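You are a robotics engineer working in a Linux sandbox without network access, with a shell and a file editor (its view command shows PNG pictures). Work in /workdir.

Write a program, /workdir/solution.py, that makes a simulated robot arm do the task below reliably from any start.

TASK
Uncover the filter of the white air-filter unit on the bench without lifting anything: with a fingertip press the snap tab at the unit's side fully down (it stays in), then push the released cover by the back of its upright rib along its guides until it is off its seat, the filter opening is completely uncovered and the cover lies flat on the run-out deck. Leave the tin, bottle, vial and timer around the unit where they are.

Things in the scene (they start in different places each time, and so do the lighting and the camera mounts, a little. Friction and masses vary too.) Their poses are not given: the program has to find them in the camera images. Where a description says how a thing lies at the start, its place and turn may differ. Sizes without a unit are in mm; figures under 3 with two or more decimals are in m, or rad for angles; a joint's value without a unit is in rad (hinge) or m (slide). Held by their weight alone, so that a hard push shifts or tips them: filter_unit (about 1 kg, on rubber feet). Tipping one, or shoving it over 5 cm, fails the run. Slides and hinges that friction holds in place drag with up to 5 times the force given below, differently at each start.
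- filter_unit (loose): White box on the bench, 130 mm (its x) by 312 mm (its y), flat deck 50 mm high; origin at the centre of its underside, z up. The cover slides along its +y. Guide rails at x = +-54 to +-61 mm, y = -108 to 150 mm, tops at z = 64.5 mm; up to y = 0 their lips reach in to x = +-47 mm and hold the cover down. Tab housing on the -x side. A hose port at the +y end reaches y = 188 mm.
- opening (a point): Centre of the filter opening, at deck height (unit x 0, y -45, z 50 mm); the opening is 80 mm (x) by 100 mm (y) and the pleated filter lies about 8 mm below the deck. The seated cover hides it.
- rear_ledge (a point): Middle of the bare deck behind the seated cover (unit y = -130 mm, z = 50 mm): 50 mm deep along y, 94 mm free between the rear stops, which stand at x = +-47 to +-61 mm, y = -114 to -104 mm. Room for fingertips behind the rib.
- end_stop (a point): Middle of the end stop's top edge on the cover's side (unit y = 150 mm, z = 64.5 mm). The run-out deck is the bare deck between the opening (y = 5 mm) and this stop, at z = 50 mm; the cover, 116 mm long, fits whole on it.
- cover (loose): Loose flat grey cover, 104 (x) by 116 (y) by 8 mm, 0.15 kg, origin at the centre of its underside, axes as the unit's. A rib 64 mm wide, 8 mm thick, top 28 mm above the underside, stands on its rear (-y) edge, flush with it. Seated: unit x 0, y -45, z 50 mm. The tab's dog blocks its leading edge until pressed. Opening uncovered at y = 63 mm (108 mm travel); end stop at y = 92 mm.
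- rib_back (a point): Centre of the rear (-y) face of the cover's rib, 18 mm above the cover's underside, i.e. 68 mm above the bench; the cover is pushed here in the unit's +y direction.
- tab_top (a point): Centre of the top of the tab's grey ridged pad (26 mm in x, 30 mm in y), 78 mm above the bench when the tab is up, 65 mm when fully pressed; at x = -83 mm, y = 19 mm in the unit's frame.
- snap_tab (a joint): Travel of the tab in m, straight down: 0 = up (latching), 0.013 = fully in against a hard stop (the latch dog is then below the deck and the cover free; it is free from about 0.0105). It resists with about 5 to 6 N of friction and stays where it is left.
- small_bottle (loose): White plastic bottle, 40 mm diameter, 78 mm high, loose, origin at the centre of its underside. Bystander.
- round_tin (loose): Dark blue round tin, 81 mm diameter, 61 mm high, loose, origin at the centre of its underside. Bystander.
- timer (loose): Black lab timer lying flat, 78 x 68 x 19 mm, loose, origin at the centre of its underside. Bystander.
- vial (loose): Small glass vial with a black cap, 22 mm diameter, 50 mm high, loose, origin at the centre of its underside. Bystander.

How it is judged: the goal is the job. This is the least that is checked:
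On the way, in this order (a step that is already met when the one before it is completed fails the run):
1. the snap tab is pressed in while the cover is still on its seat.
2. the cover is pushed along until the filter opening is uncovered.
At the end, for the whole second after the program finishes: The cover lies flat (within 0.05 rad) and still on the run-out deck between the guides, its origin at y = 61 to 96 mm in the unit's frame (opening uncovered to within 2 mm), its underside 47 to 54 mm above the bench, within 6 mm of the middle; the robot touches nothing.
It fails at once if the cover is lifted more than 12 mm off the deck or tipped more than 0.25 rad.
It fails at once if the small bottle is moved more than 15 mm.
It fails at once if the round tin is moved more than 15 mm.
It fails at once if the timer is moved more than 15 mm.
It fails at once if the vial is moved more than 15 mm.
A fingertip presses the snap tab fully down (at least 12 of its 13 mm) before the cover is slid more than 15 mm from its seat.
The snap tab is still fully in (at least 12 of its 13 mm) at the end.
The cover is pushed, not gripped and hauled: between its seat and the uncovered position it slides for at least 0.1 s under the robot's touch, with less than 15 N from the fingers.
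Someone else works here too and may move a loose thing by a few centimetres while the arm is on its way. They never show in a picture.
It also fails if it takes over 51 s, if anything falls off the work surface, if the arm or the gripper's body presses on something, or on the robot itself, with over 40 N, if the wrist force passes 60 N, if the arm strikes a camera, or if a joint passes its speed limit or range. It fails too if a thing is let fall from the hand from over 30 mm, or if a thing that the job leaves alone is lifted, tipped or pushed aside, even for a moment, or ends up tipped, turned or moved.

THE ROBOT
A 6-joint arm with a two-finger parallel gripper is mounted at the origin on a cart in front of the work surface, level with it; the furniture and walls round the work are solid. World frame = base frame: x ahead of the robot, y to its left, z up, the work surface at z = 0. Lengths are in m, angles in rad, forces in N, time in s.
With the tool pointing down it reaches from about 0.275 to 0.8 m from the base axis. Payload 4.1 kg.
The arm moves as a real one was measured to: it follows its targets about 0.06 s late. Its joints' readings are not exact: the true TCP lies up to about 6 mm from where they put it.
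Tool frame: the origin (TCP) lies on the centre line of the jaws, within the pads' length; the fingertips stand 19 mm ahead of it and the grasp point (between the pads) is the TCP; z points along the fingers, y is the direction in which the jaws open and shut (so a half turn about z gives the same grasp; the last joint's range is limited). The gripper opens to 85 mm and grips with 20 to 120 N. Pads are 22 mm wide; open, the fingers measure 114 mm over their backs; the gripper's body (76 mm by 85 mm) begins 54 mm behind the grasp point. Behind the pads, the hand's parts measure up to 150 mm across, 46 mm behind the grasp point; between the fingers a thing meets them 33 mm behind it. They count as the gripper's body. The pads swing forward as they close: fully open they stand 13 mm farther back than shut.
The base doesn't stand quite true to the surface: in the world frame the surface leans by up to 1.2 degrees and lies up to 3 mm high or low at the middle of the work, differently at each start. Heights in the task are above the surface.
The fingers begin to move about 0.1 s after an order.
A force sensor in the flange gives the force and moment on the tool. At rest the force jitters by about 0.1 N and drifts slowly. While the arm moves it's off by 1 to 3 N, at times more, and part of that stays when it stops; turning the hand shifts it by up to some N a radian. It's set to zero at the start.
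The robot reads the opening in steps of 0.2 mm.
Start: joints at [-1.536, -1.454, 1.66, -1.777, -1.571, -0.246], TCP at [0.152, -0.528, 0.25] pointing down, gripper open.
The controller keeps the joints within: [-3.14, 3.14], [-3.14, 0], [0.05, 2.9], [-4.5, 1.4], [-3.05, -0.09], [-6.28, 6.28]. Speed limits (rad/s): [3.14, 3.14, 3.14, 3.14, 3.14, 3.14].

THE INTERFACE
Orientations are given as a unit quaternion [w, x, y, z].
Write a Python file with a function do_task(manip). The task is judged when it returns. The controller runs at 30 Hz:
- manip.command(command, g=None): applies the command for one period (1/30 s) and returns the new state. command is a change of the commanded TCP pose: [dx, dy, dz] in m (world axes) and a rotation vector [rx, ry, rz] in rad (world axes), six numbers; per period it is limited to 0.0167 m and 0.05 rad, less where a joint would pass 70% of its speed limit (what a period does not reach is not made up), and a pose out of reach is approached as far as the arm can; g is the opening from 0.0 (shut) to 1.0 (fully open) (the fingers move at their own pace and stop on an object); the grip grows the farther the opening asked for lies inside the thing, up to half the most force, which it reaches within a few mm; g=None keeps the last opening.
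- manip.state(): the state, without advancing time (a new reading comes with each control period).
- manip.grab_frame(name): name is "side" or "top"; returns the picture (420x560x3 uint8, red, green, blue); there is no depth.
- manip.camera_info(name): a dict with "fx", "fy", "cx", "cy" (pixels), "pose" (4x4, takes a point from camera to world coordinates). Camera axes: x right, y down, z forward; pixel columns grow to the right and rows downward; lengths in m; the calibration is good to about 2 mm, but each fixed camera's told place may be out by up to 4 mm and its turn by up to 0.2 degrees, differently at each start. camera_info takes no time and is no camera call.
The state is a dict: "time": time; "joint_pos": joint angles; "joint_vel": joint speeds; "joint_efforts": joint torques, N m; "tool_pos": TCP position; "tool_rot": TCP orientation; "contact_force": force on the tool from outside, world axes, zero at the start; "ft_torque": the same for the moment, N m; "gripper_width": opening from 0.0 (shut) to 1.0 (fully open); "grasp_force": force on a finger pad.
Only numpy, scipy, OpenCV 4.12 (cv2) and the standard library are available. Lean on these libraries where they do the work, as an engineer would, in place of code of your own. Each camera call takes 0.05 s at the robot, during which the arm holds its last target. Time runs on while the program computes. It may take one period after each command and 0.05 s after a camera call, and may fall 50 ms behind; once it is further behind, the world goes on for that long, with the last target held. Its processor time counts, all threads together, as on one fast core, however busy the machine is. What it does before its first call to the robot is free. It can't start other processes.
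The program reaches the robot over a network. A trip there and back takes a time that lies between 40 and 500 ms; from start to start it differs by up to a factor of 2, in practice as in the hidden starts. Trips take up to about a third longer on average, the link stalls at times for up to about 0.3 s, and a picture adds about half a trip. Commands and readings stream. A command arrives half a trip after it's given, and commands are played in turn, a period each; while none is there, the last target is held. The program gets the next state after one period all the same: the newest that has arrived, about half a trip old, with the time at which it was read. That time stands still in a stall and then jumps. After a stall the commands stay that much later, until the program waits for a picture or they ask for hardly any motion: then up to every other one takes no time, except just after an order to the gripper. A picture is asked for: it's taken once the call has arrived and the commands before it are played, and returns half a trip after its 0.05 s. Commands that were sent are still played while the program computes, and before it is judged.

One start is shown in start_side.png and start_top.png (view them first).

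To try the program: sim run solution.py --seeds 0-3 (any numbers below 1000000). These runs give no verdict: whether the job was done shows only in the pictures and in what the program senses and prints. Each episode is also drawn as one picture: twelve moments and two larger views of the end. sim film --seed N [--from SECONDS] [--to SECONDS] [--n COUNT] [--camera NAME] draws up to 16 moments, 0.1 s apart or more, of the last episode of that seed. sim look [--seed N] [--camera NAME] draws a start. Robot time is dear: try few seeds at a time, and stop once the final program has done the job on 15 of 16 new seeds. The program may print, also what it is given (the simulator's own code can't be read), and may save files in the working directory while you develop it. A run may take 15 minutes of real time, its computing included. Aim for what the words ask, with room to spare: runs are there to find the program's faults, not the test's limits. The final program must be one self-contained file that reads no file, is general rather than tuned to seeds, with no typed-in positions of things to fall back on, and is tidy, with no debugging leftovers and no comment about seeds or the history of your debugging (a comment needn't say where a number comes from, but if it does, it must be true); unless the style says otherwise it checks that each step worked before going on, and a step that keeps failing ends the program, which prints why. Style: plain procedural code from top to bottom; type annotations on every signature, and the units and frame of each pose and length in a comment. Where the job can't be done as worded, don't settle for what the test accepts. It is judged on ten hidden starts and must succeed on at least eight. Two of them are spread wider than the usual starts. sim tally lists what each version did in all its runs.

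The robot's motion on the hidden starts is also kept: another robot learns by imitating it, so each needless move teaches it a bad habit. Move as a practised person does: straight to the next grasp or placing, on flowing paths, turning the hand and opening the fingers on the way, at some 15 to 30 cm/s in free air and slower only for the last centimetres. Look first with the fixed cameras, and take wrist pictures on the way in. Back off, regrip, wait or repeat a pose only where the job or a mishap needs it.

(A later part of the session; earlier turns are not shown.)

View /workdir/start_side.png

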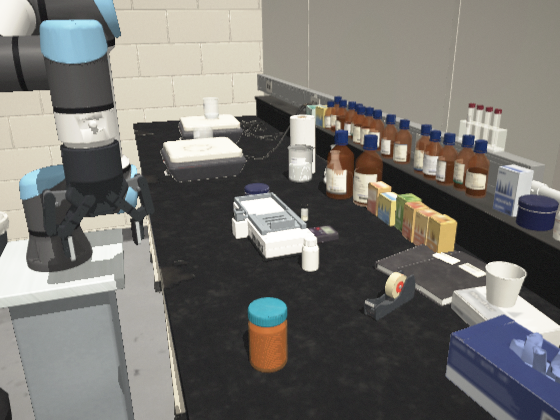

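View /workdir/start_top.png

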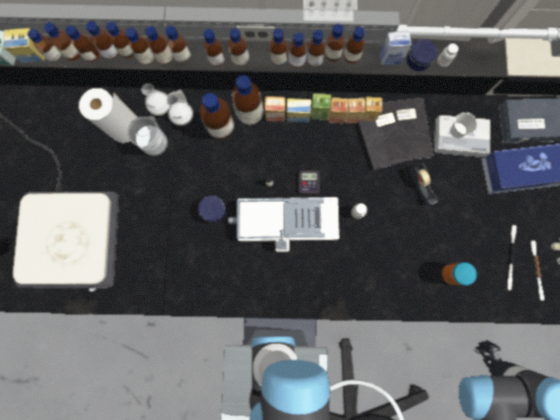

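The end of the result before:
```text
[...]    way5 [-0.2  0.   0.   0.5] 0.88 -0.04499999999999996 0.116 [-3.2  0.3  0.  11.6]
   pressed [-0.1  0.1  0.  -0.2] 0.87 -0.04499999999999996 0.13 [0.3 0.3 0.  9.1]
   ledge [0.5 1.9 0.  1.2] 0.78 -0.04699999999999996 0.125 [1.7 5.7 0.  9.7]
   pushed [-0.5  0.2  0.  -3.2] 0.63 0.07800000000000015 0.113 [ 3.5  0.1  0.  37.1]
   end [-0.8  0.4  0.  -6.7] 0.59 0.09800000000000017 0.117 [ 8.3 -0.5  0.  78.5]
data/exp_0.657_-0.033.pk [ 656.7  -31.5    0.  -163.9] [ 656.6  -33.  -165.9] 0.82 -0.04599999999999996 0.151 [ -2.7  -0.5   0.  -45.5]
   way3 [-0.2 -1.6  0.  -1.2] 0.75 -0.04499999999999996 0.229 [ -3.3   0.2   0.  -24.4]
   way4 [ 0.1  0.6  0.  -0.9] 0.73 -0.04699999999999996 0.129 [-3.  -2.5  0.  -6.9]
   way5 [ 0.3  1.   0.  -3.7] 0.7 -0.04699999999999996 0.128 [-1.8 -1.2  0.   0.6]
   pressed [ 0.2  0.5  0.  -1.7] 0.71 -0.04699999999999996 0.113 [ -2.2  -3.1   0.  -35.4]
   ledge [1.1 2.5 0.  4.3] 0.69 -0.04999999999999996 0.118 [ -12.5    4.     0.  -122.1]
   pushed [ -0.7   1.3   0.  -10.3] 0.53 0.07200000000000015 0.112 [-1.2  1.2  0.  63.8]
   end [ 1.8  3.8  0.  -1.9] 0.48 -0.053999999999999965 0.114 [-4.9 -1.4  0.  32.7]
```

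```bash
cd /workdir; cat > wrap.txt <<'E'

import pickle as _pk
_real=do_task
class _P:
    def __init__(s,m): s.m=m; s.log=[]; s.fr=[]; s.c=np.array(m.state()['tool_pos'])
    def state(s): return s.m.state()
    def camera_info(s,n): return s.m.camera_info(n)
    def grab_frame(s,n):
        f=s.m.grab_frame(n); s.fr.append(dict(top=f,top_i=s.m.camera_info(n),k=len(s.log),s=s.m.state())); return f
    def command(s,c,g=None):
        s.c=s.c+c[:3]; r=s.m.command(c,g); s.log.append((r,s.c.copy())); return r
def do_task(m):
    p=_P(m); _real(p); t=m.state()['time']
    end=dict(top=m.grab_frame('top'),top_i=m.camera_info('top'),side=m.grab_frame('side'),side_i=m.camera_info('side'))
    name='%.4f'%m.camera_info('top')['pose'][0][3]; print(name,'t',t)
    _pk.dump((p.log,p.fr,end),open(f'/workdir/runs/{name}.pk','wb'))
E
cat > rep.py <<'E'
import pickle,glob,os,sys,numpy as np,cv2,solution as S
np.set_printoptions(precision=1,suppress=True,linewidth=200)
n=int(sys.argv[1]); tiles=[]
for f in sorted(glob.glob('runs/*.pk'),key=os.path.getmtime)[-n:]:
    log,fr,end=pickle.load(open(f,'rb')); u=None; print(f)
    for d in fr+[end]:
        w=S.whiteness(d['top']); c=d['top_i']; v,sh=S.fit_outline(w,c,S.search_unit(w,c,u)); cy=S.find_cover(w,c,v)
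        print('   t=%.1f'%(d['s']['time'] if 's' in d else -1),(v-(0 if u is None else u))*1e3,'share %.2f'%sh,'cover',None if cy is None else round(cy*1e3)); u=v
    T=np.array([s['time'] for s,c in log]);P=np.array([S.to_frame(u,S.tip_of(s)) for s,c in log])*1e3;G=np.array([s['grasp_force'] for s,c in log]);F=np.array([s['contact_force'] for s,c in log])
    pr=np.where((G>1)&(P[:,0]<-50))[0]; pu=np.where((G>.05)&(P[:,0]>-50))[0]
    if len(pr):
        g=np.median(G[pr]); sl=pr[(abs(G[pr]-g)<.3)]; sl=sl[sl<pr[G[pr].argmax()]]
        print('   press t %.1f-%.1f z0 %.1f slide %.1f total %.1f drag %.1f peakFz %.1f'%(T[pr[0]],T[pr[-1]],P[pr[0],2],P[sl[0],2]-P[sl[-1],2],P[pr[0]-1,2]-P[pr,2].min(),2*g,F[pr,2].max()))
    if len(pu): print('   push t %.1f-%.1f y %.1f..%.1f z %.1f pad max %.2f min %.2f Fxy spread %.1f'%(T[pu[0]],T[pu[-1]],P[pu[0],1],P[pu,1].max(),P[pu[5],2],G[pu].max(),G[pu[0]:pu[-1]].min(),np.ptp(F[pu,1])))
    r=[]
    for nme in('top','side'):
        a,b=S.project(end[nme+'_i'],S.to_world(u,[0,0,.04])).astype(int)
        r.append(cv2.resize(cv2.getRectSubPix(end[nme],(160,110),(int(a),int(b)))[...,::-1],None,fx=2.5,fy=2.5,interpolation=cv2.INTER_CUBIC))
    tiles.append(np.hstack(r))
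if len(tiles)%2: tiles.append(tiles[0]*0)
cv2.imwrite('v.png',np.vstack([np.hstack(tiles[i:i+2]) for i in range(0,len(tiles),2)]))
E
mkdir -p runs; cat solution.py wrap.txt > dev.py; sim run dev.py --seeds 7-12; python3 rep.py 6
```

View /workdir/v.png

```text
seed 7: ran (12.41 s, 0.39 s of it while the program computed)
  peaks (forces smoothed over 0.04 s; joint_speed as a share of its limit): {'wrist_N': 23.59, 'joint_speed': 0.29}
  printed:
    Filter uncovered: the cover lies at y = 80 mm.
    0.3560 t 10.725
seed 8: ran (12.82 s, 0.32 s of it while the program computed)
  peaks (forces smoothed over 0.04 s; joint_speed as a share of its limit): {'wrist_N': 21.74, 'joint_speed': 0.25}
  printed:
    Filter uncovered: the cover lies at y = 86 mm.
    0.3511 t 10.8917
seed 9: ran (11.52 s, 0.33 s of it while the program computed)
  peaks (forces smoothed over 0.04 s; joint_speed as a share of its limit): {'wrist_N': 23.05, 'joint_speed': 0.21}
  printed:
    Filter uncovered: the cover lies at y = 82 mm.
    0.3576 t 9.7833
seed 10: ran (11.77 s, 0.34 s of it while the program computed)
  peaks (forces smoothed over 0.04 s; joint_speed as a share of its limit): {'wrist_N': 36.37, 'joint_speed': 0.29}
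  printed:
    Filter uncovered: the cover lies at y = 84 mm.
    0.3741 t 10.1083
seed 11: ran (15.72 s, 0.35 s of it while the program computed)
  peaks (forces smoothed over 0.04 s; joint_speed as a share of its limit): {'wrist_N': 24.32, 'joint_speed': 0.28}
  printed:
    Filter uncovered: the cover lies at y = 82 mm.
    0.3340 t 13.95
seed 12: ran (11.98 s, 0.23 s of it while the program computed)
  peaks (forces smoothed over 0.04 s; joint_speed as a share of its limit): {'wrist_N': 24.91, 'joint_speed': 0.31}
  printed:
    Filter uncovered: the cover lies at y = 82 mm.
    0.3299 t 10.2417
seed 7 drawn, picture: /workdir/pics/film_13_7.png
seed 8 drawn, picture: /workdir/pics/film_13_8.png
seed 9 drawn, picture: /workdir/pics/film_13_9.png
seed 10 drawn, picture: /workdir/pics/film_13_10.png
seed 11 drawn, picture: /workdir/pics/film_13_11.png
seed 12 drawn, picture: /workdir/pics/film_13_12.png
6 run
runs/0.3741.pk
   t=0.1 [ 538.   -46.4    0.  -267.6] share 0.97 cover -44
   t=3.2 [-0.1 -0.2  0.   0.8] share 0.80 cover -44
   t=10.0 [ 0.  -0.4  0.  -1.1] share 0.79 cover 84
   t=-1.0 [ 0.  -0.2  0.   0.1] share 0.81 cover 84
   press t 4.2-6.0 z0 81.7 slide 12.2 total 13.3 drag 11.8 peakFz 33.9
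   push t 7.7-8.9 y -107.7..16.2 z 66.1 pad max 0.57 min 0.12 Fxy spread 2.3
runs/0.3560.pk
   t=0.1 [ 587.7  114.1    0.  -208.3] share 0.93 cover -46
   t=4.0 [-0.3  0.1  0.   3.6] share 0.78 cover -46
   t=10.6 [-0.  -0.6  0.  -3.4] share 0.84 cover 80
   t=-1.0 [-0.  -0.   0.  -0.4] share 0.85 cover 80
   press t 5.0-6.4 z0 81.9 slide 11.9 total 13.1 drag 11.8 peakFz 23.6
   push t 8.2-9.3 y -112.0..11.9 z 66.8 pad max 1.20 min 0.07 Fxy spread 1.8
runs/0.3576.pk
   t=0.1 [604.7 -70.6   0.  209.8] share 0.73 cover -44
   t=3.1 [-0.4  3.   0.   0.8] share 0.66 cover -48
   t=9.7 [ 0.1 -3.1  0.  -2.7] share 0.60 cover 82
   t=-1.0 [ 0.7 -2.7  0.   0.2] share 0.72 cover 85
   press t 4.4-5.6 z0 77.5 slide 10.8 total 12.2 drag 10.8 peakFz 22.5
   push t 7.4-8.5 y -104.4..19.6 z 63.1 pad max 0.19 min 0.08 Fxy spread 1.8
runs/0.3511.pk
   t=0.1 [561.8 125.9   0.  220.7] share 0.84 cover -46
   t=3.8 [ 0.5 -2.1  0.   1.2] share 0.71 cover -44
   t=10.8 [-0.4 -0.5  0.  -1.1] share 0.79 cover 86
   t=-1.0 [-1.  -0.   0.  -1.7] share 0.66 cover 85
   press t 5.1-6.5 z0 78.7 slide 12.5 total 13.5 drag 7.8 peakFz 21.4
   push t 8.3-9.5 y -103.2..20.8 z 63.1 pad max 0.35 min 0.11 Fxy spread 2.4
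runs/0.3299.pk
   t=0.1 [ 505.9   58.8    0.  -245.3] share 0.95 cover -44
   t=3.6 [-0.1  0.5  0.   0.2] share 0.81 cover -44
   t=10.2 [ 0.  -0.3  0.  -1. ] share 0.86 cover 82
   t=-1.0 [ 0.  -0.1  0.   0.2] share 0.86 cover 82
   press t 5.0-6.0 z0 75.0 slide 11.1 total 12.0 drag 11.3 peakFz 25.6
   push t 7.8-9.0 y -109.8..14.1 z 60.7 pad max 0.36 min 0.14 Fxy spread 2.0
runs/0.3340.pk
   t=0.1 [ 603.8  -94.5    0.  -355.6] share 0.83 cover -46
   t=3.3 [-1.5 -4.2  0.   0.2] share 0.71 cover -42
   t=9.6 [ 1.   3.7  0.  -2.1] share 0.72 cover -26
   t=13.9 [-0.  -0.3  0.  -0.7] share 0.71 cover 82
   t=-1.0 [0.3 0.6 0.  2.2] share 0.72 cover 81
   press t 5.0-6.2 z0 74.5 slide 11.5 total 12.4 drag 12.2 peakFz 24.4
   push t 8.1-12.4 y -107.6..19.5 z 59.8 pad max 1.24 min 0.00 Fxy spread 7.0
```

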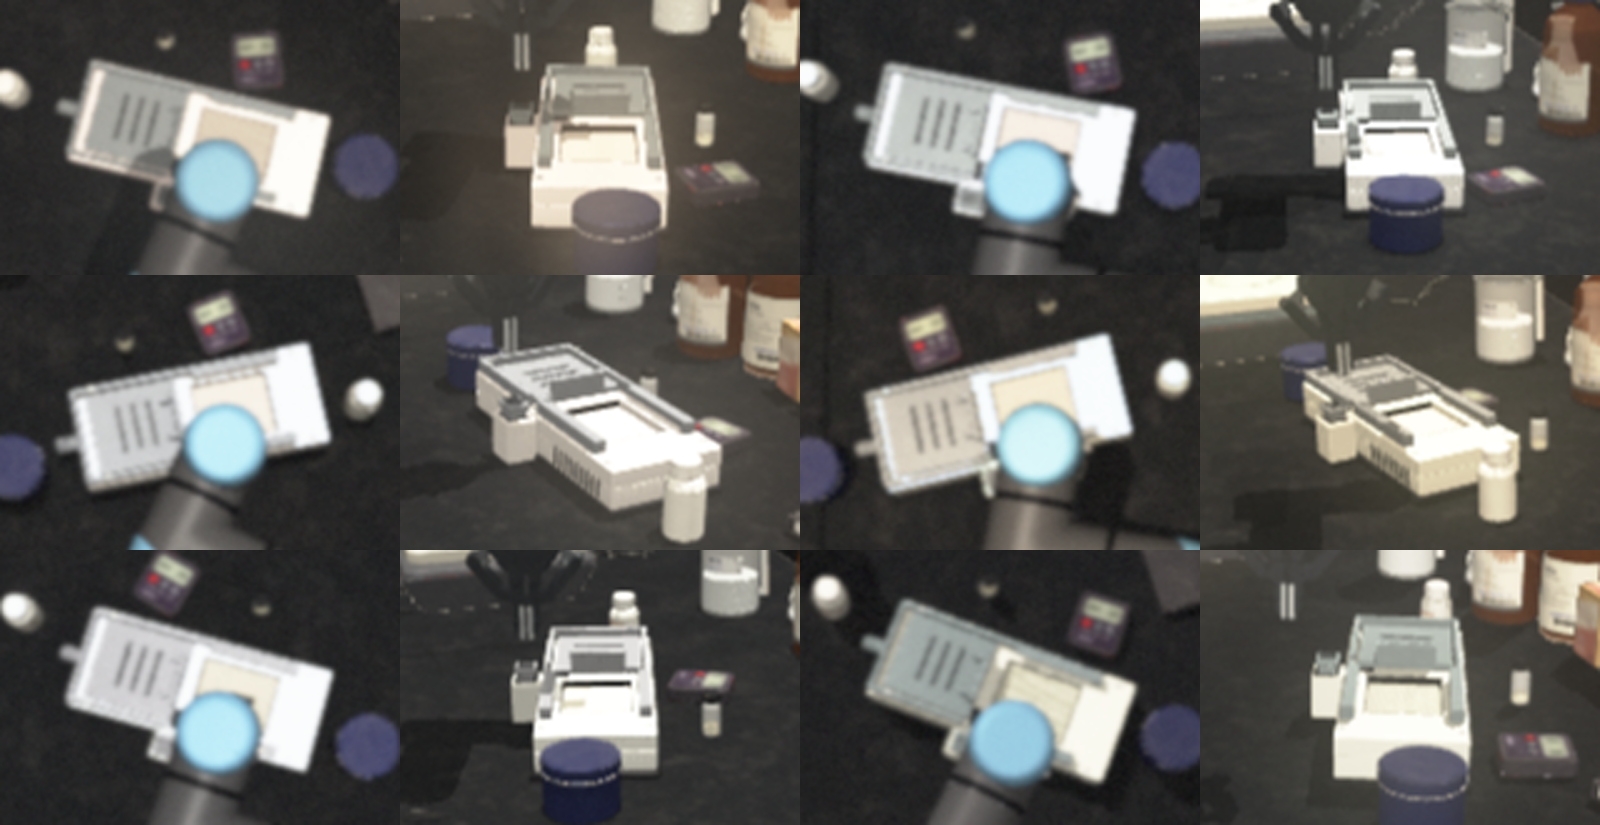

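```bash
cd /workdir; cat > tr.py <<'E'
import pickle,sys,numpy as np,solution as S
np.set_printoptions(precision=2,suppress=True,linewidth=200)
log,fr,end=pickle.load(open(f'runs/{sys.argv[1]}.pk','rb'))
w=S.whiteness(fr[0]['top']); c=fr[0]['top_i']; u,sh=S.fit_outline(w,c,S.search_unit(w,c,None))
for s,c in log:
    if float(sys.argv[2])<s['time']<float(sys.argv[3]): print('%.2f'%s['time'],S.to_frame(u,S.tip_of(s))*1e3,'%.2f'%(c[2]*1e3-19),s['contact_force'],s['ft_torque'],'%.2f %.4f'%(s['grasp_force'],s['gripper_width']))
E
python3 tr.py 0.3340 4.7 8.7; echo; python3 tr.py 0.3576 4.2 5.7; echo;  python3 tr.py 0.3741 4.1 6.1
```

```text
4.74 [-83.01  14.59  79.6 ] 75.00 [-1.02  0.85 -0.02] [-0.   -0.   -0.01] 0.00 0.0000
4.78 [-83.02  14.57  78.74] 74.33 [-0.78  0.57  0.15] [-0.02  0.   -0.01] 0.00 0.0000
4.81 [-83.01  14.58  78.28] 73.67 [-0.95  0.74  0.36] [-0.02  0.02 -0.  ] 0.00 0.0000
4.85 [-83.    14.56  77.43] 73.00 [-0.75  0.48  0.5 ] [-0.    0.   -0.01] 0.00 0.0000
4.88 [-83.    14.58  76.94] 72.33 [-0.52  0.56  0.52] [-0.01 -0.01 -0.01] 0.00 0.0000
4.90 [-83.01  14.59  76.43] 71.67 [-1.16  0.7   0.27] [-0.01 -0.   -0.02] 0.00 0.0000
4.95 [-83.03  14.59  75.42] 71.00 [-0.84  0.22 -0.02] [-0.01 -0.   -0.01] 0.00 0.0000
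4.97 [-83.    14.56  75.1 ] 70.33 [-0.77  0.14  0.31] [ 0.01 -0.02 -0.  ] 0.00 0.0000
5.01 [-82.85  14.53  74.55] 69.67 [-6.42  1.4  12.67] [ 0.32  1.41 -0.  ] 6.01 0.0000
5.03 [-82.82  14.53  74.32] 69.00 [-6.58  1.42 12.43] [ 0.34  1.5  -0.01] 6.03 0.0000
5.08 [-82.84  14.53  73.45] 68.33 [-6.87  1.17 12.52] [0.29 1.51 0.  ] 6.07 0.0000
5.11 [-82.82  14.55  72.85] 67.67 [-7.05  1.44 12.86] [0.29 1.48 0.  ] 6.08 0.0000
5.14 [-82.85  14.54  72.19] 67.00 [-6.82  1.59 12.6 ] [ 0.26  1.47 -0.01] 6.09 0.0000
5.17 [-82.82  14.54  71.54] 66.33 [-6.57  1.53 12.71] [ 0.27  1.46 -0.  ] 6.09 0.0000
5.21 [-82.82  14.56  70.87] 65.67 [-6.74  1.46 12.4 ] [0.27 1.46 0.01] 6.09 0.0000
5.25 [-82.83  14.54  70.05] 65.00 [-6.27  1.14 12.52] [0.27 1.44 0.01] 6.09 0.0000
5.27 [-82.81  14.56  69.73] 64.33 [-6.    1.15 12.77] [ 0.25  1.43 -0.02] 6.10 0.0000
5.31 [-82.79  14.54  68.92] 63.73 [-6.52  1.24 12.62] [ 0.25  1.42 -0.  ] 6.10 0.0000
5.34 [-82.79  14.52  68.23] 63.73 [-6.48  1.42 12.55] [0.24 1.42 0.  ] 6.10 0.0000
5.38 [-82.8   14.54  67.58] 63.73 [-6.54  1.61 12.73] [ 0.23  1.42 -0.02] 6.10 0.0000
5.41 [-82.8   14.54  66.9 ] 63.73 [-6.48  0.97 12.77] [ 0.23  1.41 -0.01] 6.10 0.0000
5.44 [-82.78  14.52  66.24] 63.73 [-6.43  1.36 12.66] [ 0.23  1.39 -0.  ] 6.10 0.0000
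5.47 [-82.77  14.53  65.58] 63.73 [-6.23  0.93 12.47] [ 0.19  1.4  -0.01] 6.10 0.0000
5.51 [-82.79  14.53  64.92] 63.73 [-6.02  1.28 12.29] [0.21 1.35 0.  ] 6.08 0.0000
5.54 [-82.81  14.52  64.46] 63.60 [-5.38  1.21 11.92] [ 0.15  1.19 -0.  ] 5.96 0.0000
5.58 [-82.79  14.53  64.33] 63.47 [-5.55  0.82 12.12] [0.16 1.2  0.  ] 5.87 0.0000
5.61 [-82.77  14.53  64.31] 63.33 [-5.85  0.81 12.03] [ 0.17  1.27 -0.  ] 5.85 0.0000
5.65 [-82.77  14.52  64.32] 63.20 [-5.79  0.89 11.69] [ 0.18  1.29 -0.  ] 5.74 0.0000
5.67 [-82.78  14.54  64.28] 63.07 [-6.06  1.14 12.24] [ 0.18  1.31 -0.02] 5.86 0.0000
5.72 [-82.75  14.53  64.19] 62.93 [-6.    0.76 11.93] [ 0.2   1.33 -0.  ] 5.89 0.0000
5.74 [-82.76  14.51  64.09] 62.80 [-6.01  0.49 12.18] [ 0.2  1.3 -0. ] 5.90 0.0000
5.78 [-82.76  14.55  63.92] 62.67 [-5.83  0.84 11.95] [ 0.19  1.32 -0.  ] 5.90 0.0000
5.81 [-82.76  14.55  63.81] 62.53 [-5.93  0.72 12.09] [ 0.21  1.3  -0.01] 5.90 0.0000
5.84 [-82.78  14.53  63.67] 62.40 [-5.76  0.72 12.03] [0.17 1.31 0.01] 5.90 0.0000
5.87 [-82.76  14.54  63.58] 62.27 [-5.61  0.66 12.23] [0.17 1.3  0.01] 5.90 0.0000
5.91 [-82.76  14.51  63.42] 62.13 [-5.5   0.98 12.09] [ 0.17  1.31 -0.01] 5.90 0.0000
5.94 [-82.77  14.53  63.25] 62.00 [-5.63  0.62 12.24] [ 0.18  1.31 -0.02] 5.90 0.0000
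5.97 [-82.74  14.51  63.19] 61.87 [-5.59  0.75 12.14] [ 0.18  1.3  -0.  ] 5.90 0.0000
6.01 [-82.76  14.55  63.01] 61.73 [-5.56  0.85 12.22] [ 0.16  1.29 -0.01] 5.90 0.0000
6.04 [-82.75  14.53  62.91] 61.60 [-6.61  0.9  14.73] [0.18 1.48 0.01] 7.21 0.0000
6.08 [-82.72  14.53  62.83] 61.47 [-7.71  1.2  17.  ] [ 0.3   1.82 -0.  ] 8.28 0.0000
6.11 [-82.7   14.52  62.78] 62.39 [-8.62  1.57 19.11] [ 0.37  2.08 -0.  ] 9.24 0.0000
6.13 [-82.69  14.52  62.74] 63.31 [-9.43  1.8  20.49] [ 0.38  2.25 -0.  ] 9.94 0.0000
6.17 [-82.63  14.53  62.7 ] 65.03 [-10.56   2.01  22.49] [0.46 2.55 0.  ] 11.11 0.0000
6.21 [-82.61  14.49  62.66] 67.66 [-11.15   2.15  24.43] [0.51 2.76 0.01] 12.01 0.0000
6.24 [-82.68  14.51  62.86] 71.10 [-7.93  1.74 14.62] [0.45 1.92 0.01] 7.19 0.0000
6.28 [-82.88  14.52  63.16] 75.22 [-1.23  0.2   0.41] [ 0.02  0.07 -0.01] 0.14 0.0000
6.31 [-83.04  14.53  63.86] 79.90 [-1.25  0.33 -0.71] [ 0.01 -0.01 -0.01] 0.00 0.0000
6.33 [-83.08  14.43  64.96] 84.47 [-0.82 -0.14 -1.46] [ 0.01  0.01 -0.  ] 0.00 0.0000
6.38 [-83.    14.18  67.94] 88.59 [-1.82  0.22 -1.05] [ 0.03  0.01 -0.02] 0.00 0.0000
6.41 [-82.73  13.65  71.31] 92.30 [-1.08  0.88 -0.92] [ 0.05 -0.    0.  ] 0.00 0.0000
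6.44 [-82.19  12.71  75.4 ] 95.63 [-1.59  0.72 -0.95] [0.09 0.02 0.01] 0.00 0.0000
6.48 [-80.98  10.72  81.12] 98.56 [-2.06  1.94 -0.7 ] [ 0.12  0.02 -0.02] 0.00 0.0000
6.51 [-79.99   9.07  84.49] 101.01 [-1.67  1.63 -0.41] [ 0.08  0.02 -0.02] 0.00 0.0000
6.53 [-78.8    7.09  87.73] 102.84 [-1.53  1.09  0.04] [ 0.08  0.01 -0.01] 0.00 0.0000
6.58 [-76.47   3.01  92.52] 104.16 [-0.98  1.16  0.23] [0.09 0.03 0.  ] 0.00 0.0000
6.60 [-74.79   0.04  95.1 ] 105.04 [-1.39  2.08  0.49] [ 0.1   0.02 -0.02] 0.00 0.0000
6.64 [-71.58  -5.74  98.82] 105.57 [-1.55  2.01  0.91] [ 0.08  0.01 -0.01] 0.00 0.0000
6.67 [-68.63 -11.02 101.21] 105.81 [-1.03  0.81  0.  ] [ 0.03  0.03 -0.01] 0.00 0.0000
6.71 [-65.53 -16.61 103.06] 105.83 [ 0.08  1.07 -0.8 ] [ 0.05  0.02 -0.02] 0.00 0.0000
6.75 [-61.59 -23.76 104.6 ] 105.83 [-1.18  1.23  1.55] [ 0.01  0.02 -0.02] 0.00 0.0000
6.78 [-59.2  -28.13 105.19] 105.83 [-0.53  1.1   0.28] [ 0.01  0.01 -0.03] 0.00 0.0000
6.81 [-56.   -33.94 105.71] 105.83 [-0.17  2.09 -0.35] [ 0.02 -0.01 -0.  ] 0.00 0.0000
6.85 [-52.01 -41.21 105.93] 105.83 [-1.29  1.07  0.45] [-0.   -0.   -0.01] 0.00 0.0000
6.88 [-49.59 -45.59 105.97] 105.83 [-0.88  1.34  0.43] [0.01 0.   0.01] 0.00 0.0000
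6.91 [-46.4  -51.41 105.92] 105.83 [ 0.13 -0.31  0.99] [-0.01 -0.   -0.01] 0.00 0.0000
6.93 [-44.01 -55.8  105.89] 105.83 [0.09 0.15 0.53] [ 0.02 -0.   -0.01] 0.00 0.0000
6.98 [-39.18 -64.55 105.85] 105.83 [-0.03  0.22  0.25] [ 0.   -0.   -0.02] 0.00 0.0000
7.01 [-36.8  -68.88 105.82] 105.83 [-1.3   0.61  0.41] [-0.01 -0.01 -0.02] 0.00 0.0000
7.03 [-34.37 -73.26 105.85] 105.83 [-0.77  0.92  0.31] [-0.02 -0.   -0.02] 0.00 0.0000
7.08 [-30.36 -80.48 105.81] 105.83 [-1.26  0.95  0.23] [-0.   -0.   -0.01] 0.00 0.0000
7.10 [-27.92 -84.87 105.82] 105.83 [-1.81  0.2   0.47] [-0.01  0.02 -0.02] 0.00 0.0000
7.15 [-23.12 -93.6  105.82] 105.71 [-1.13  0.98  0.51] [ 0.    0.02 -0.01] 0.00 0.0000
7.17 [-20.7  -97.93 105.81] 105.10 [-2.17  0.63  0.39] [-0.01 -0.   -0.01] 0.00 0.0000
7.21 [ -17.48 -103.76  105.83] 103.98 [-1.21  0.28 -0.07] [-0.   -0.01 -0.  ] 0.00 0.0000
7.24 [ -14.28 -109.55  105.8 ] 102.43 [-0.45  0.91  0.13] [-0.02 -0.01 -0.02] 0.00 0.0000
7.28 [ -10.44 -116.45  105.77] 100.53 [-0.69  0.03  0.95] [-0.1  -0.02 -0.03] 0.00 0.0000
7.31 [  -8.34 -120.26  105.58] 98.26 [-1.46 -0.48  0.18] [-0.11 -0.   -0.02] 0.00 0.0000
7.34 [  -5.83 -124.69  105.  ] 95.55 [-0.97  0.01 -0.45] [-0.12 -0.04 -0.  ] 0.00 0.0000
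7.38 [  -3.87 -128.33  103.84] 92.25 [-0.9  -0.14 -0.2 ] [-0.13 -0.   -0.01] 0.00 0.0000
7.41 [  -2.33 -131.13  102.31] 88.20 [-1.38 -0.64  0.07] [-0.11 -0.02 -0.01] 0.00 0.0000
7.44 [  -1.2  -133.18  100.38] 83.38 [-1.52 -0.37  0.69] [-0.11 -0.03 -0.02] 0.00 0.0000
7.47 [  -0.48 -134.52   98.  ] 78.18 [-1.17 -0.18  0.46] [-0.09 -0.03 -0.02] 0.00 0.0000
7.51 [  -0.06 -135.28   95.2 ] 73.68 [-1.57  0.41  0.7 ] [-0.06  0.01 -0.01] 0.00 0.0000
7.54 [   0.15 -135.61   91.85] 69.96 [-1.45 -0.03  1.16] [-0.06  0.   -0.  ] 0.00 0.0000
7.58 [   0.23 -135.65   87.82] 67.00 [-1.61  0.55  0.86] [-0.01  0.   -0.02] 0.00 0.0000
7.59 [   0.24 -135.64   85.54] 64.66 [-1.24  0.4   0.61] [-0.01 -0.   -0.  ] 0.00 0.0000
7.64 [   0.12 -135.52   78.17] 62.79 [-0.98  0.69  0.26] [-0.02 -0.01 -0.01] 0.00 0.0000
7.67 [  -0.03 -135.44   73.61] 61.33 [-1.57  1.19  0.18] [-0.    0.01 -0.01] 0.00 0.0000
7.71 [  -0.13 -135.25   69.78] 60.31 [-1.28  0.29 -0.3 ] [-0.04  0.02 -0.02] 0.00 0.0000
7.74 [  -0.18 -134.85   66.71] 59.91 [-0.93 -0.17  0.07] [-0.07  0.03 -0.  ] 0.00 0.0000
7.78 [  -0.15 -133.87   64.41] 59.83 [-1.14 -0.91  0.43] [-0.09  0.04 -0.02] 0.00 0.0000
7.81 [  -0.15 -132.2    62.5 ] 59.83 [-0.68 -0.46  0.1 ] [-0.1   0.03 -0.01] 0.00 0.0000
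7.84 [  -0.07 -129.84   61.13] 59.83 [-1.27  0.03  0.4 ] [-0.1   0.04 -0.03] 0.00 0.0000
7.88 [  -0.11 -126.87   60.18] 59.83 [-1.49 -0.19  0.14] [-0.01  0.01  0.  ] 0.00 0.0000
7.91 [  -0.13 -123.93   59.72] 59.83 [-1.49 -0.11 -0.3 ] [ 0.07 -0.02 -0.01] 0.00 0.0000
7.94 [  -0.09 -121.3    59.61] 59.83 [-1.85  0.7  -0.08] [ 0.   -0.01  0.01] 0.00 0.0000
7.97 [  -0.08 -119.31   59.61] 59.83 [-1.35  0.48  0.3 ] [-0.06  0.03 -0.02] 0.00 0.0000
8.01 [  -0.01 -115.44   59.7 ] 59.83 [-1.6  -0.28  0.1 ] [-0.08  0.02 -0.01] 0.00 0.0000
8.04 [   0.01 -111.76   59.74] 59.83 [-1.24 -0.43 -0.21] [-0.05  0.01  0.01] 0.00 0.0000
8.07 [   0.   -107.81   59.77] 59.83 [-4.51 -6.13 -0.04] [-1.17  0.59 -0.01] 1.24 0.0000
8.11 [   0.02 -103.83   59.79] 60.14 [-0.72  0.46  0.09] [ 0.   -0.04 -0.01] 0.04 0.0000
8.14 [  0.02 -99.79  59.8 ] 61.05 [-0.42  0.25 -0.96] [-0.04 -0.01 -0.02] 0.11 0.0000
8.18 [  0.   -95.74  59.78] 62.67 [-0.34 -0.44 -0.15] [-0.06  0.04  0.  ] 0.14 0.0000
8.20 [  0.   -92.73  59.78] 65.03 [-0.98 -0.11 -0.43] [-0.08  0.02 -0.01] 0.14 0.0000
8.25 [ -0.09 -88.58  59.92] 68.19 [-0.58  2.08 -0.35] [ 0.27 -0.11 -0.02] 0.03 0.0000
8.28 [ -0.13 -88.2   60.23] 72.18 [-0.45  0.56 -0.26] [ 0.1  -0.04 -0.02] 0.09 0.0000
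8.31 [ -0.15 -88.74  61.22] 76.99 [-0.33  0.64 -0.73] [ 0.06 -0.04  0.01] 0.00 0.0000
8.35 [ -0.2  -90.08  63.32] 82.57 [-0.99  0.29 -1.37] [ 0.03 -0.01  0.  ] 0.00 0.0000
8.38 [ -0.22 -91.05  65.16] 87.90 [-1.66 -0.18 -0.95] [ 0.01 -0.02 -0.04] 0.00 0.0000
8.41 [ -0.23 -92.45  68.33] 92.50 [-1.01  0.25 -0.62] [-0.01 -0.02 -0.03] 0.00 0.0000
8.45 [ -0.24 -94.17  73.49] 96.34 [-1.51  0.35 -1.17] [-0.01 -0.01 -0.02] 0.00 0.0000
8.47 [ -0.22 -95.1   77.18] 99.44 [-0.6   0.3  -1.39] [-0.04 -0.   -0.01] 0.00 0.0000
8.52 [ -0.12 -96.42  83.9 ] 102.23 [-1.07 -0.55 -0.56] [-0.05  0.01 -0.01] 0.00 0.0000
8.54 [ -0.   -97.03  87.84] 104.92 [-1.2  -0.66 -0.12] [-0.04  0.    0.01] 0.00 0.0000
8.57 [  0.1  -97.58  92.58] 107.59 [-1.17 -0.43  0.35] [-0.06  0.01 -0.01] 0.00 0.0000
8.62 [  0.12 -97.98  97.42] 110.19 [-0.94 -0.37  1.29] [-0.05 -0.05 -0.01] 0.00 0.0000
8.65 [ -0.26 -98.02 100.55] 112.61 [-0.27 -0.3   0.7 ] [-0.1  -0.09 -0.02] 0.00 0.0000
8.68 [ -0.93 -97.76 102.61] 114.81 [-0.47 -0.38  0.24] [-0.08 -0.08 -0.01] 0.00 0.0000

4.22 [-82.75  21.88  81.46] 78.33 [-0.09 -0.21  0.02] [0.01 0.   0.  ] 0.00 0.0000
4.26 [-82.76  21.85  80.81] 77.67 [-0.13 -0.32  0.06] [-0.01 -0.   -0.01] 0.00 0.0000
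4.29 [-82.73  21.85  80.16] 77.00 [-0.37  0.18  0.28] [ 0. -0.  0.] 0.00 0.0000
4.33 [-82.77  21.87  79.44] 76.33 [-0.32  0.07  0.45] [-0.    0.02 -0.  ] 0.00 0.0000
4.34 [-82.76  21.86  79.12] 75.67 [-0.19  0.06  0.13] [-0.01  0.01 -0.01] 0.00 0.0000
4.39 [-82.76  21.89  78.12] 75.00 [-0.33 -0.23  0.13] [-0.01  0.   -0.01] 0.00 0.0000
4.42 [-82.76  21.86  77.46] 74.33 [-2.03  0.52  8.08] [0.04 0.44 0.01] 4.84 0.0000
4.46 [-82.63  21.77  77.09] 73.67 [-4.45  1.75 11.02] [ 0.4   1.2  -0.01] 5.36 0.0000
4.49 [-82.62  21.75  76.55] 73.00 [-4.8   1.43 11.04] [0.39 1.29 0.01] 5.40 0.0000
4.53 [-82.64  21.77  75.93] 72.33 [-4.92  1.27 11.14] [0.37 1.31 0.  ] 5.41 0.0000
4.56 [-82.62  21.78  75.31] 71.67 [-4.78  1.22 11.35] [0.37 1.32 0.  ] 5.42 0.0000
4.58 [-82.63  21.77  74.99] 71.00 [-4.8   1.61 11.15] [ 0.36  1.33 -0.01] 5.42 0.0000
4.62 [-82.62  21.77  74.18] 70.33 [-4.84  0.97 11.12] [ 0.36  1.35 -0.02] 5.43 0.0000
4.64 [-82.63  21.75  73.67] 69.67 [-4.76  1.05 11.03] [ 0.36  1.37 -0.03] 5.43 0.0000
4.69 [-82.64  21.77  72.67] 69.00 [-4.87  0.39 11.03] [ 0.33  1.36 -0.01] 5.43 0.0000
4.72 [-82.64  21.75  72.  ] 68.33 [-4.7   0.44 11.07] [ 0.31  1.39 -0.01] 5.43 0.0000
4.76 [-82.65  21.76  71.32] 67.67 [-4.77  0.17 11.1 ] [ 0.31  1.39 -0.02] 5.43 0.0000
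4.78 [-82.66  21.74  70.84] 67.00 [-5.22  0.63 11.1 ] [0.3  1.41 0.  ] 5.43 0.0000
4.81 [-82.66  21.76  70.32] 67.00 [-5.07  0.96 10.93] [0.3  1.41 0.01] 5.43 0.0000
4.84 [-82.66  21.76  69.66] 67.00 [-5.16  0.9  11.  ] [ 0.27  1.44 -0.01] 5.43 0.0000
4.89 [-82.67  21.74  68.64] 67.00 [-5.18  1.26 11.44] [ 0.26  1.45 -0.02] 5.43 0.0000
4.92 [-82.69  21.77  67.99] 66.87 [-5.36  0.76 10.88] [ 0.28  1.39 -0.01] 5.41 0.0000
4.94 [-82.68  21.77  67.77] 66.73 [-5.02  0.68 10.53] [ 0.2   1.32 -0.01] 5.33 0.0000
4.99 [-82.7   21.78  67.46] 66.60 [-4.91  0.72 10.36] [0.22 1.32 0.  ] 5.20 0.0000
5.02 [-82.69  21.76  67.45] 66.47 [-5.26  0.64 10.69] [ 0.24  1.36 -0.01] 5.18 0.0000
5.06 [-82.68  21.74  67.42] 66.33 [-5.29  0.6  10.7 ] [0.28 1.42 0.01] 5.21 0.0000
5.08 [-82.68  21.76  67.34] 66.20 [-5.5   0.77 10.61] [ 0.24  1.42 -0.02] 5.22 0.0000
5.11 [-82.69  21.75  67.25] 66.07 [-5.22  0.75 10.92] [ 0.23  1.44 -0.03] 5.22 0.0000
5.14 [-82.69  21.77  67.14] 65.93 [-5.29  0.88 10.64] [ 0.26  1.41 -0.01] 5.23 0.0000
5.19 [-82.7   21.74  66.94] 65.80 [-5.45  0.63 10.64] [ 0.24  1.41 -0.01] 5.23 0.0000
5.22 [-82.67  21.73  66.82] 65.67 [-5.24  0.76 10.53] [ 0.23  1.41 -0.01] 5.23 0.0000
5.26 [-82.69  21.75  66.66] 65.53 [-5.5   0.58 10.57] [ 0.25  1.43 -0.01] 5.23 0.0000
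5.29 [-82.7   21.7   66.54] 65.40 [-5.38  0.53 10.6 ] [0.24 1.42 0.  ] 5.23 0.0000
5.32 [-82.69  21.75  66.44] 65.27 [-5.26  0.47 10.63] [ 0.24  1.45 -0.01] 5.23 0.0000
5.35 [-82.69  21.75  66.29] 65.13 [-5.36  0.71 10.52] [ 0.25  1.45 -0.01] 5.23 0.0000
5.39 [-82.67  21.72  66.17] 65.00 [-5.9   0.91 13.63] [ 0.31  1.71 -0.03] 6.78 0.0000
5.42 [-82.63  21.71  66.12] 64.87 [-6.95  1.2  15.63] [ 0.42  1.96 -0.  ] 7.78 0.0000
5.45 [-82.62  21.71  66.08] 65.79 [-7.78  1.6  17.19] [ 0.46  2.12 -0.  ] 8.48 0.0000
5.49 [-82.59  21.68  66.02] 66.71 [-8.95  1.7  19.32] [ 0.57  2.41 -0.02] 9.62 0.0000
5.53 [-82.58  21.67  65.96] 68.42 [-9.64  1.87 21.33] [ 0.63  2.63 -0.01] 10.52 0.0000
5.55 [-82.54  21.66  65.98] 71.05 [-9.74  2.16 22.53] [ 0.67  2.77 -0.01] 11.18 0.0000
5.58 [-82.64  21.7   66.11] 74.49 [-7.45  1.3  13.63] [ 0.44  2.05 -0.02] 6.75 0.0000
5.62 [-82.77  21.83  66.59] 78.61 [-0.12 -0.48 -0.38] [-0.01 -0.01 -0.02] 0.00 0.0000
5.66 [-82.8   21.83  67.58] 83.28 [-0.44 -0.6  -1.23] [-0.02  0.01 -0.01] 0.00 0.0000
5.69 [-82.82  21.73  69.37] 87.84 [-0.36 -1.03 -1.66] [ 0.01  0.03 -0.03] 0.00 0.0000

4.12 [-83.09  18.76  83.48] 81.00 [ 0.51  0.98 -0.24] [-0.01  0.01 -0.03] 0.00 0.0000
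4.16 [-83.11  18.76  82.79] 80.33 [0.3  0.92 0.3 ] [-0.02  0.01 -0.02] 0.00 0.0000
4.19 [-83.1   18.75  82.13] 79.67 [0.5  0.93 0.21] [-0.02  0.01 -0.02] 0.00 0.0000
4.22 [-83.07  18.73  81.68] 79.00 [-2.55  1.84 11.42] [ 0.19  0.84 -0.04] 5.93 0.0000
4.27 [-82.95  18.76  80.97] 78.33 [-4.92  2.54 12.58] [ 0.37  1.51 -0.03] 6.06 0.0000
4.29 [-82.93  18.75  80.55] 77.67 [-5.29  2.52 12.72] [ 0.36  1.53 -0.03] 6.07 0.0000
4.33 [-82.94  18.75  79.75] 77.00 [-5.41  2.55 12.7 ] [ 0.37  1.55 -0.04] 6.09 0.0000
4.37 [-82.93  18.74  79.12] 76.33 [-5.27  2.19 12.14] [ 0.38  1.57 -0.03] 6.09 0.0000
4.40 [-82.94  18.76  78.46] 75.67 [-5.13  2.07 12.6 ] [ 0.39  1.57 -0.03] 6.09 0.0000
4.43 [-82.96  18.74  77.78] 75.00 [-5.15  1.7  12.36] [ 0.38  1.6  -0.01] 6.09 0.0000
4.47 [-82.93  18.76  77.14] 74.33 [-5.57  1.76 12.73] [ 0.39  1.62 -0.03] 6.10 0.0000
4.50 [-82.96  18.77  76.44] 73.67 [-5.74  1.97 12.47] [ 0.39  1.61 -0.01] 6.10 0.0000
4.53 [-82.96  18.77  75.94] 73.00 [-5.65  2.21 12.59] [ 0.38  1.6  -0.02] 6.09 0.0000
4.56 [-82.96  18.77  75.29] 72.33 [-5.5   1.93 12.63] [ 0.41  1.62 -0.01] 6.10 0.0000
4.59 [-82.98  18.77  74.59] 71.67 [-5.49  1.45 12.24] [ 0.4   1.64 -0.01] 6.10 0.0000
4.62 [-82.95  18.74  73.95] 71.00 [-5.33  2.08 12.45] [ 0.42  1.64 -0.02] 6.10 0.0000
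4.67 [-83.    18.78  73.07] 71.00 [-5.8   2.13 12.21] [ 0.42  1.66 -0.02] 6.09 0.0000
4.69 [-82.99  18.77  72.6 ] 71.00 [-5.93  1.99 12.22] [0.42 1.66 0.  ] 6.09 0.0000
4.72 [-83.02  18.76  71.91] 70.87 [-5.61  2.15 11.67] [ 0.41  1.59 -0.02] 6.07 0.0000
4.77 [-83.04  18.76  71.5 ] 70.73 [-5.36  2.32 11.38] [ 0.4   1.48 -0.01] 5.91 0.0000
4.80 [-83.02  18.78  71.42] 70.60 [-5.61  2.28 11.84] [ 0.4   1.59 -0.02] 5.87 0.0000
4.80 [-83.02  18.78  71.42] 70.47 [-5.61  2.28 11.84] [ 0.4   1.59 -0.02] 5.87 0.0000
4.80 [-83.02  18.78  71.42] 70.33 [-5.61  2.28 11.84] [ 0.4   1.59 -0.02] 5.87 0.0000
4.80 [-83.02  18.78  71.42] 70.20 [-5.61  2.28 11.84] [ 0.4   1.59 -0.02] 5.87 0.0000
4.80 [-83.02  18.78  71.42] 70.07 [-5.61  2.28 11.84] [ 0.4   1.59 -0.02] 5.87 0.0000
4.80 [-83.02  18.78  71.42] 69.93 [-5.61  2.28 11.84] [ 0.4   1.59 -0.02] 5.87 0.0000
4.80 [-83.02  18.78  71.42] 69.80 [-5.61  2.28 11.84] [ 0.4   1.59 -0.02] 5.87 0.0000
4.80 [-83.02  18.78  71.42] 69.67 [-5.61  2.28 11.84] [ 0.4   1.59 -0.02] 5.87 0.0000
5.06 [-83.02  18.77  71.02] 69.62 [-5.61  2.49 11.57] [ 0.42  1.6  -0.01] 5.78 0.0000
5.09 [-83.01  18.77  71.03] 69.49 [-5.63  2.44 11.52] [ 0.41  1.6  -0.02] 5.77 0.0000
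5.12 [-82.99  18.8   71.05] 69.35 [-5.78  2.36 11.77] [ 0.42  1.62 -0.04] 5.84 0.0000
5.17 [-82.99  18.77  70.95] 69.25 [-5.91  2.42 11.84] [ 0.43  1.65 -0.03] 5.88 0.0000
5.20 [-83.02  18.77  70.8 ] 69.15 [-5.98  2.61 11.76] [ 0.41  1.65 -0.02] 5.89 0.0000
5.23 [-83.    18.77  70.68] 69.01 [-5.87  2.23 11.8 ] [ 0.44  1.63 -0.  ] 5.89 0.0000
5.27 [-82.99  18.77  70.56] 68.88 [-5.91  2.24 11.6 ] [ 0.43  1.62 -0.02] 5.89 0.0000
5.30 [-83.02  18.77  70.39] 68.76 [-5.65  2.16 11.88] [ 0.43  1.64 -0.04] 5.89 0.0000
5.33 [-83.02  18.77  70.29] 68.62 [-5.49  2.39 11.57] [ 0.43  1.65 -0.03] 5.89 0.0000
5.37 [-83.02  18.79  70.11] 68.49 [-5.62  2.42 11.69] [ 0.42  1.67 -0.02] 5.91 0.0000
5.39 [-82.99  18.78  70.01] 68.36 [-5.62  2.65 11.6 ] [ 0.44  1.65 -0.01] 5.90 0.0000
5.42 [-83.02  18.77  69.86] 68.23 [-5.65  2.28 11.49] [ 0.45  1.64 -0.04] 5.89 0.0000
5.45 [-83.    18.76  69.77] 68.09 [-5.45  2.44 11.61] [ 0.44  1.63 -0.03] 5.89 0.0000
5.50 [-83.04  18.76  69.58] 67.97 [-5.47  2.52 11.87] [ 0.44  1.67 -0.02] 5.89 0.0000
5.53 [-82.99  18.77  69.52] 67.84 [-5.61  2.6  12.  ] [ 0.43  1.67 -0.02] 5.89 0.0000
5.54 [-83.03  18.77  69.43] 67.72 [-5.74  2.5  11.92] [ 0.43  1.65 -0.03] 5.89 0.0000
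5.54 [-83.03  18.77  69.43] 67.63 [-5.74  2.5  11.92] [ 0.43  1.65 -0.03] 5.89 0.0000
5.54 [-83.03  18.77  69.43] 67.63 [-5.74  2.5  11.92] [ 0.43  1.65 -0.03] 5.89 0.0000
5.54 [-83.03  18.77  69.43] 67.63 [-5.74  2.5  11.92] [ 0.43  1.65 -0.03] 5.89 0.0000
5.70 [-82.93  18.79  69.08] 67.63 [-10.42   3.6   22.7 ] [ 0.74  2.9  -0.02] 11.22 0.0000
5.73 [-82.87  18.75  69.06] 68.56 [-11.32   3.79  25.2 ] [ 0.79  3.2  -0.01] 12.34 0.0000
5.76 [-82.86  18.77  69.01] 69.48 [-12.24   3.98  26.65] [ 0.82  3.39 -0.  ] 13.16 0.0000
5.79 [-82.83  18.77  68.98] 71.19 [-13.34   3.98  28.86] [ 0.89  3.66 -0.01] 14.18 0.0000
5.83 [-82.8   18.77  68.91] 73.83 [-14.23   4.2   30.87] [ 0.96  3.91 -0.01] 15.25 0.0000
5.87 [-82.77  18.78  68.89] 77.27 [-15.17   4.67  32.93] [ 1.03  4.2  -0.03] 16.36 0.0000
5.89 [-82.79  18.77  68.85] 81.39 [-15.39   4.65  33.9 ] [ 1.05  4.32 -0.03] 16.75 0.0000
5.92 [-82.81  18.78  68.94] 86.08 [-14.07   4.57  29.4 ] [0.95 3.98 0.  ] 14.59 0.0000
5.96 [-82.96  18.8   69.22] 90.66 [-7.21  3.04 11.77] [ 0.55  2.12 -0.02] 5.92 0.0000
5.99 [-83.12  18.77  69.69] 94.79 [ 0.16  1.29 -0.68] [-0.    0.01 -0.03] 0.00 0.0000
6.03 [-83.18  18.65  71.23] 98.51 [ 0.54  1.46 -0.92] [ 0.01  0.04 -0.02] 0.00 0.0000
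6.06 [-83.16  18.51  72.84] 101.84 [-0.21  1.31 -0.93] [ 0.01  0.02 -0.02] 0.00 0.0000
```

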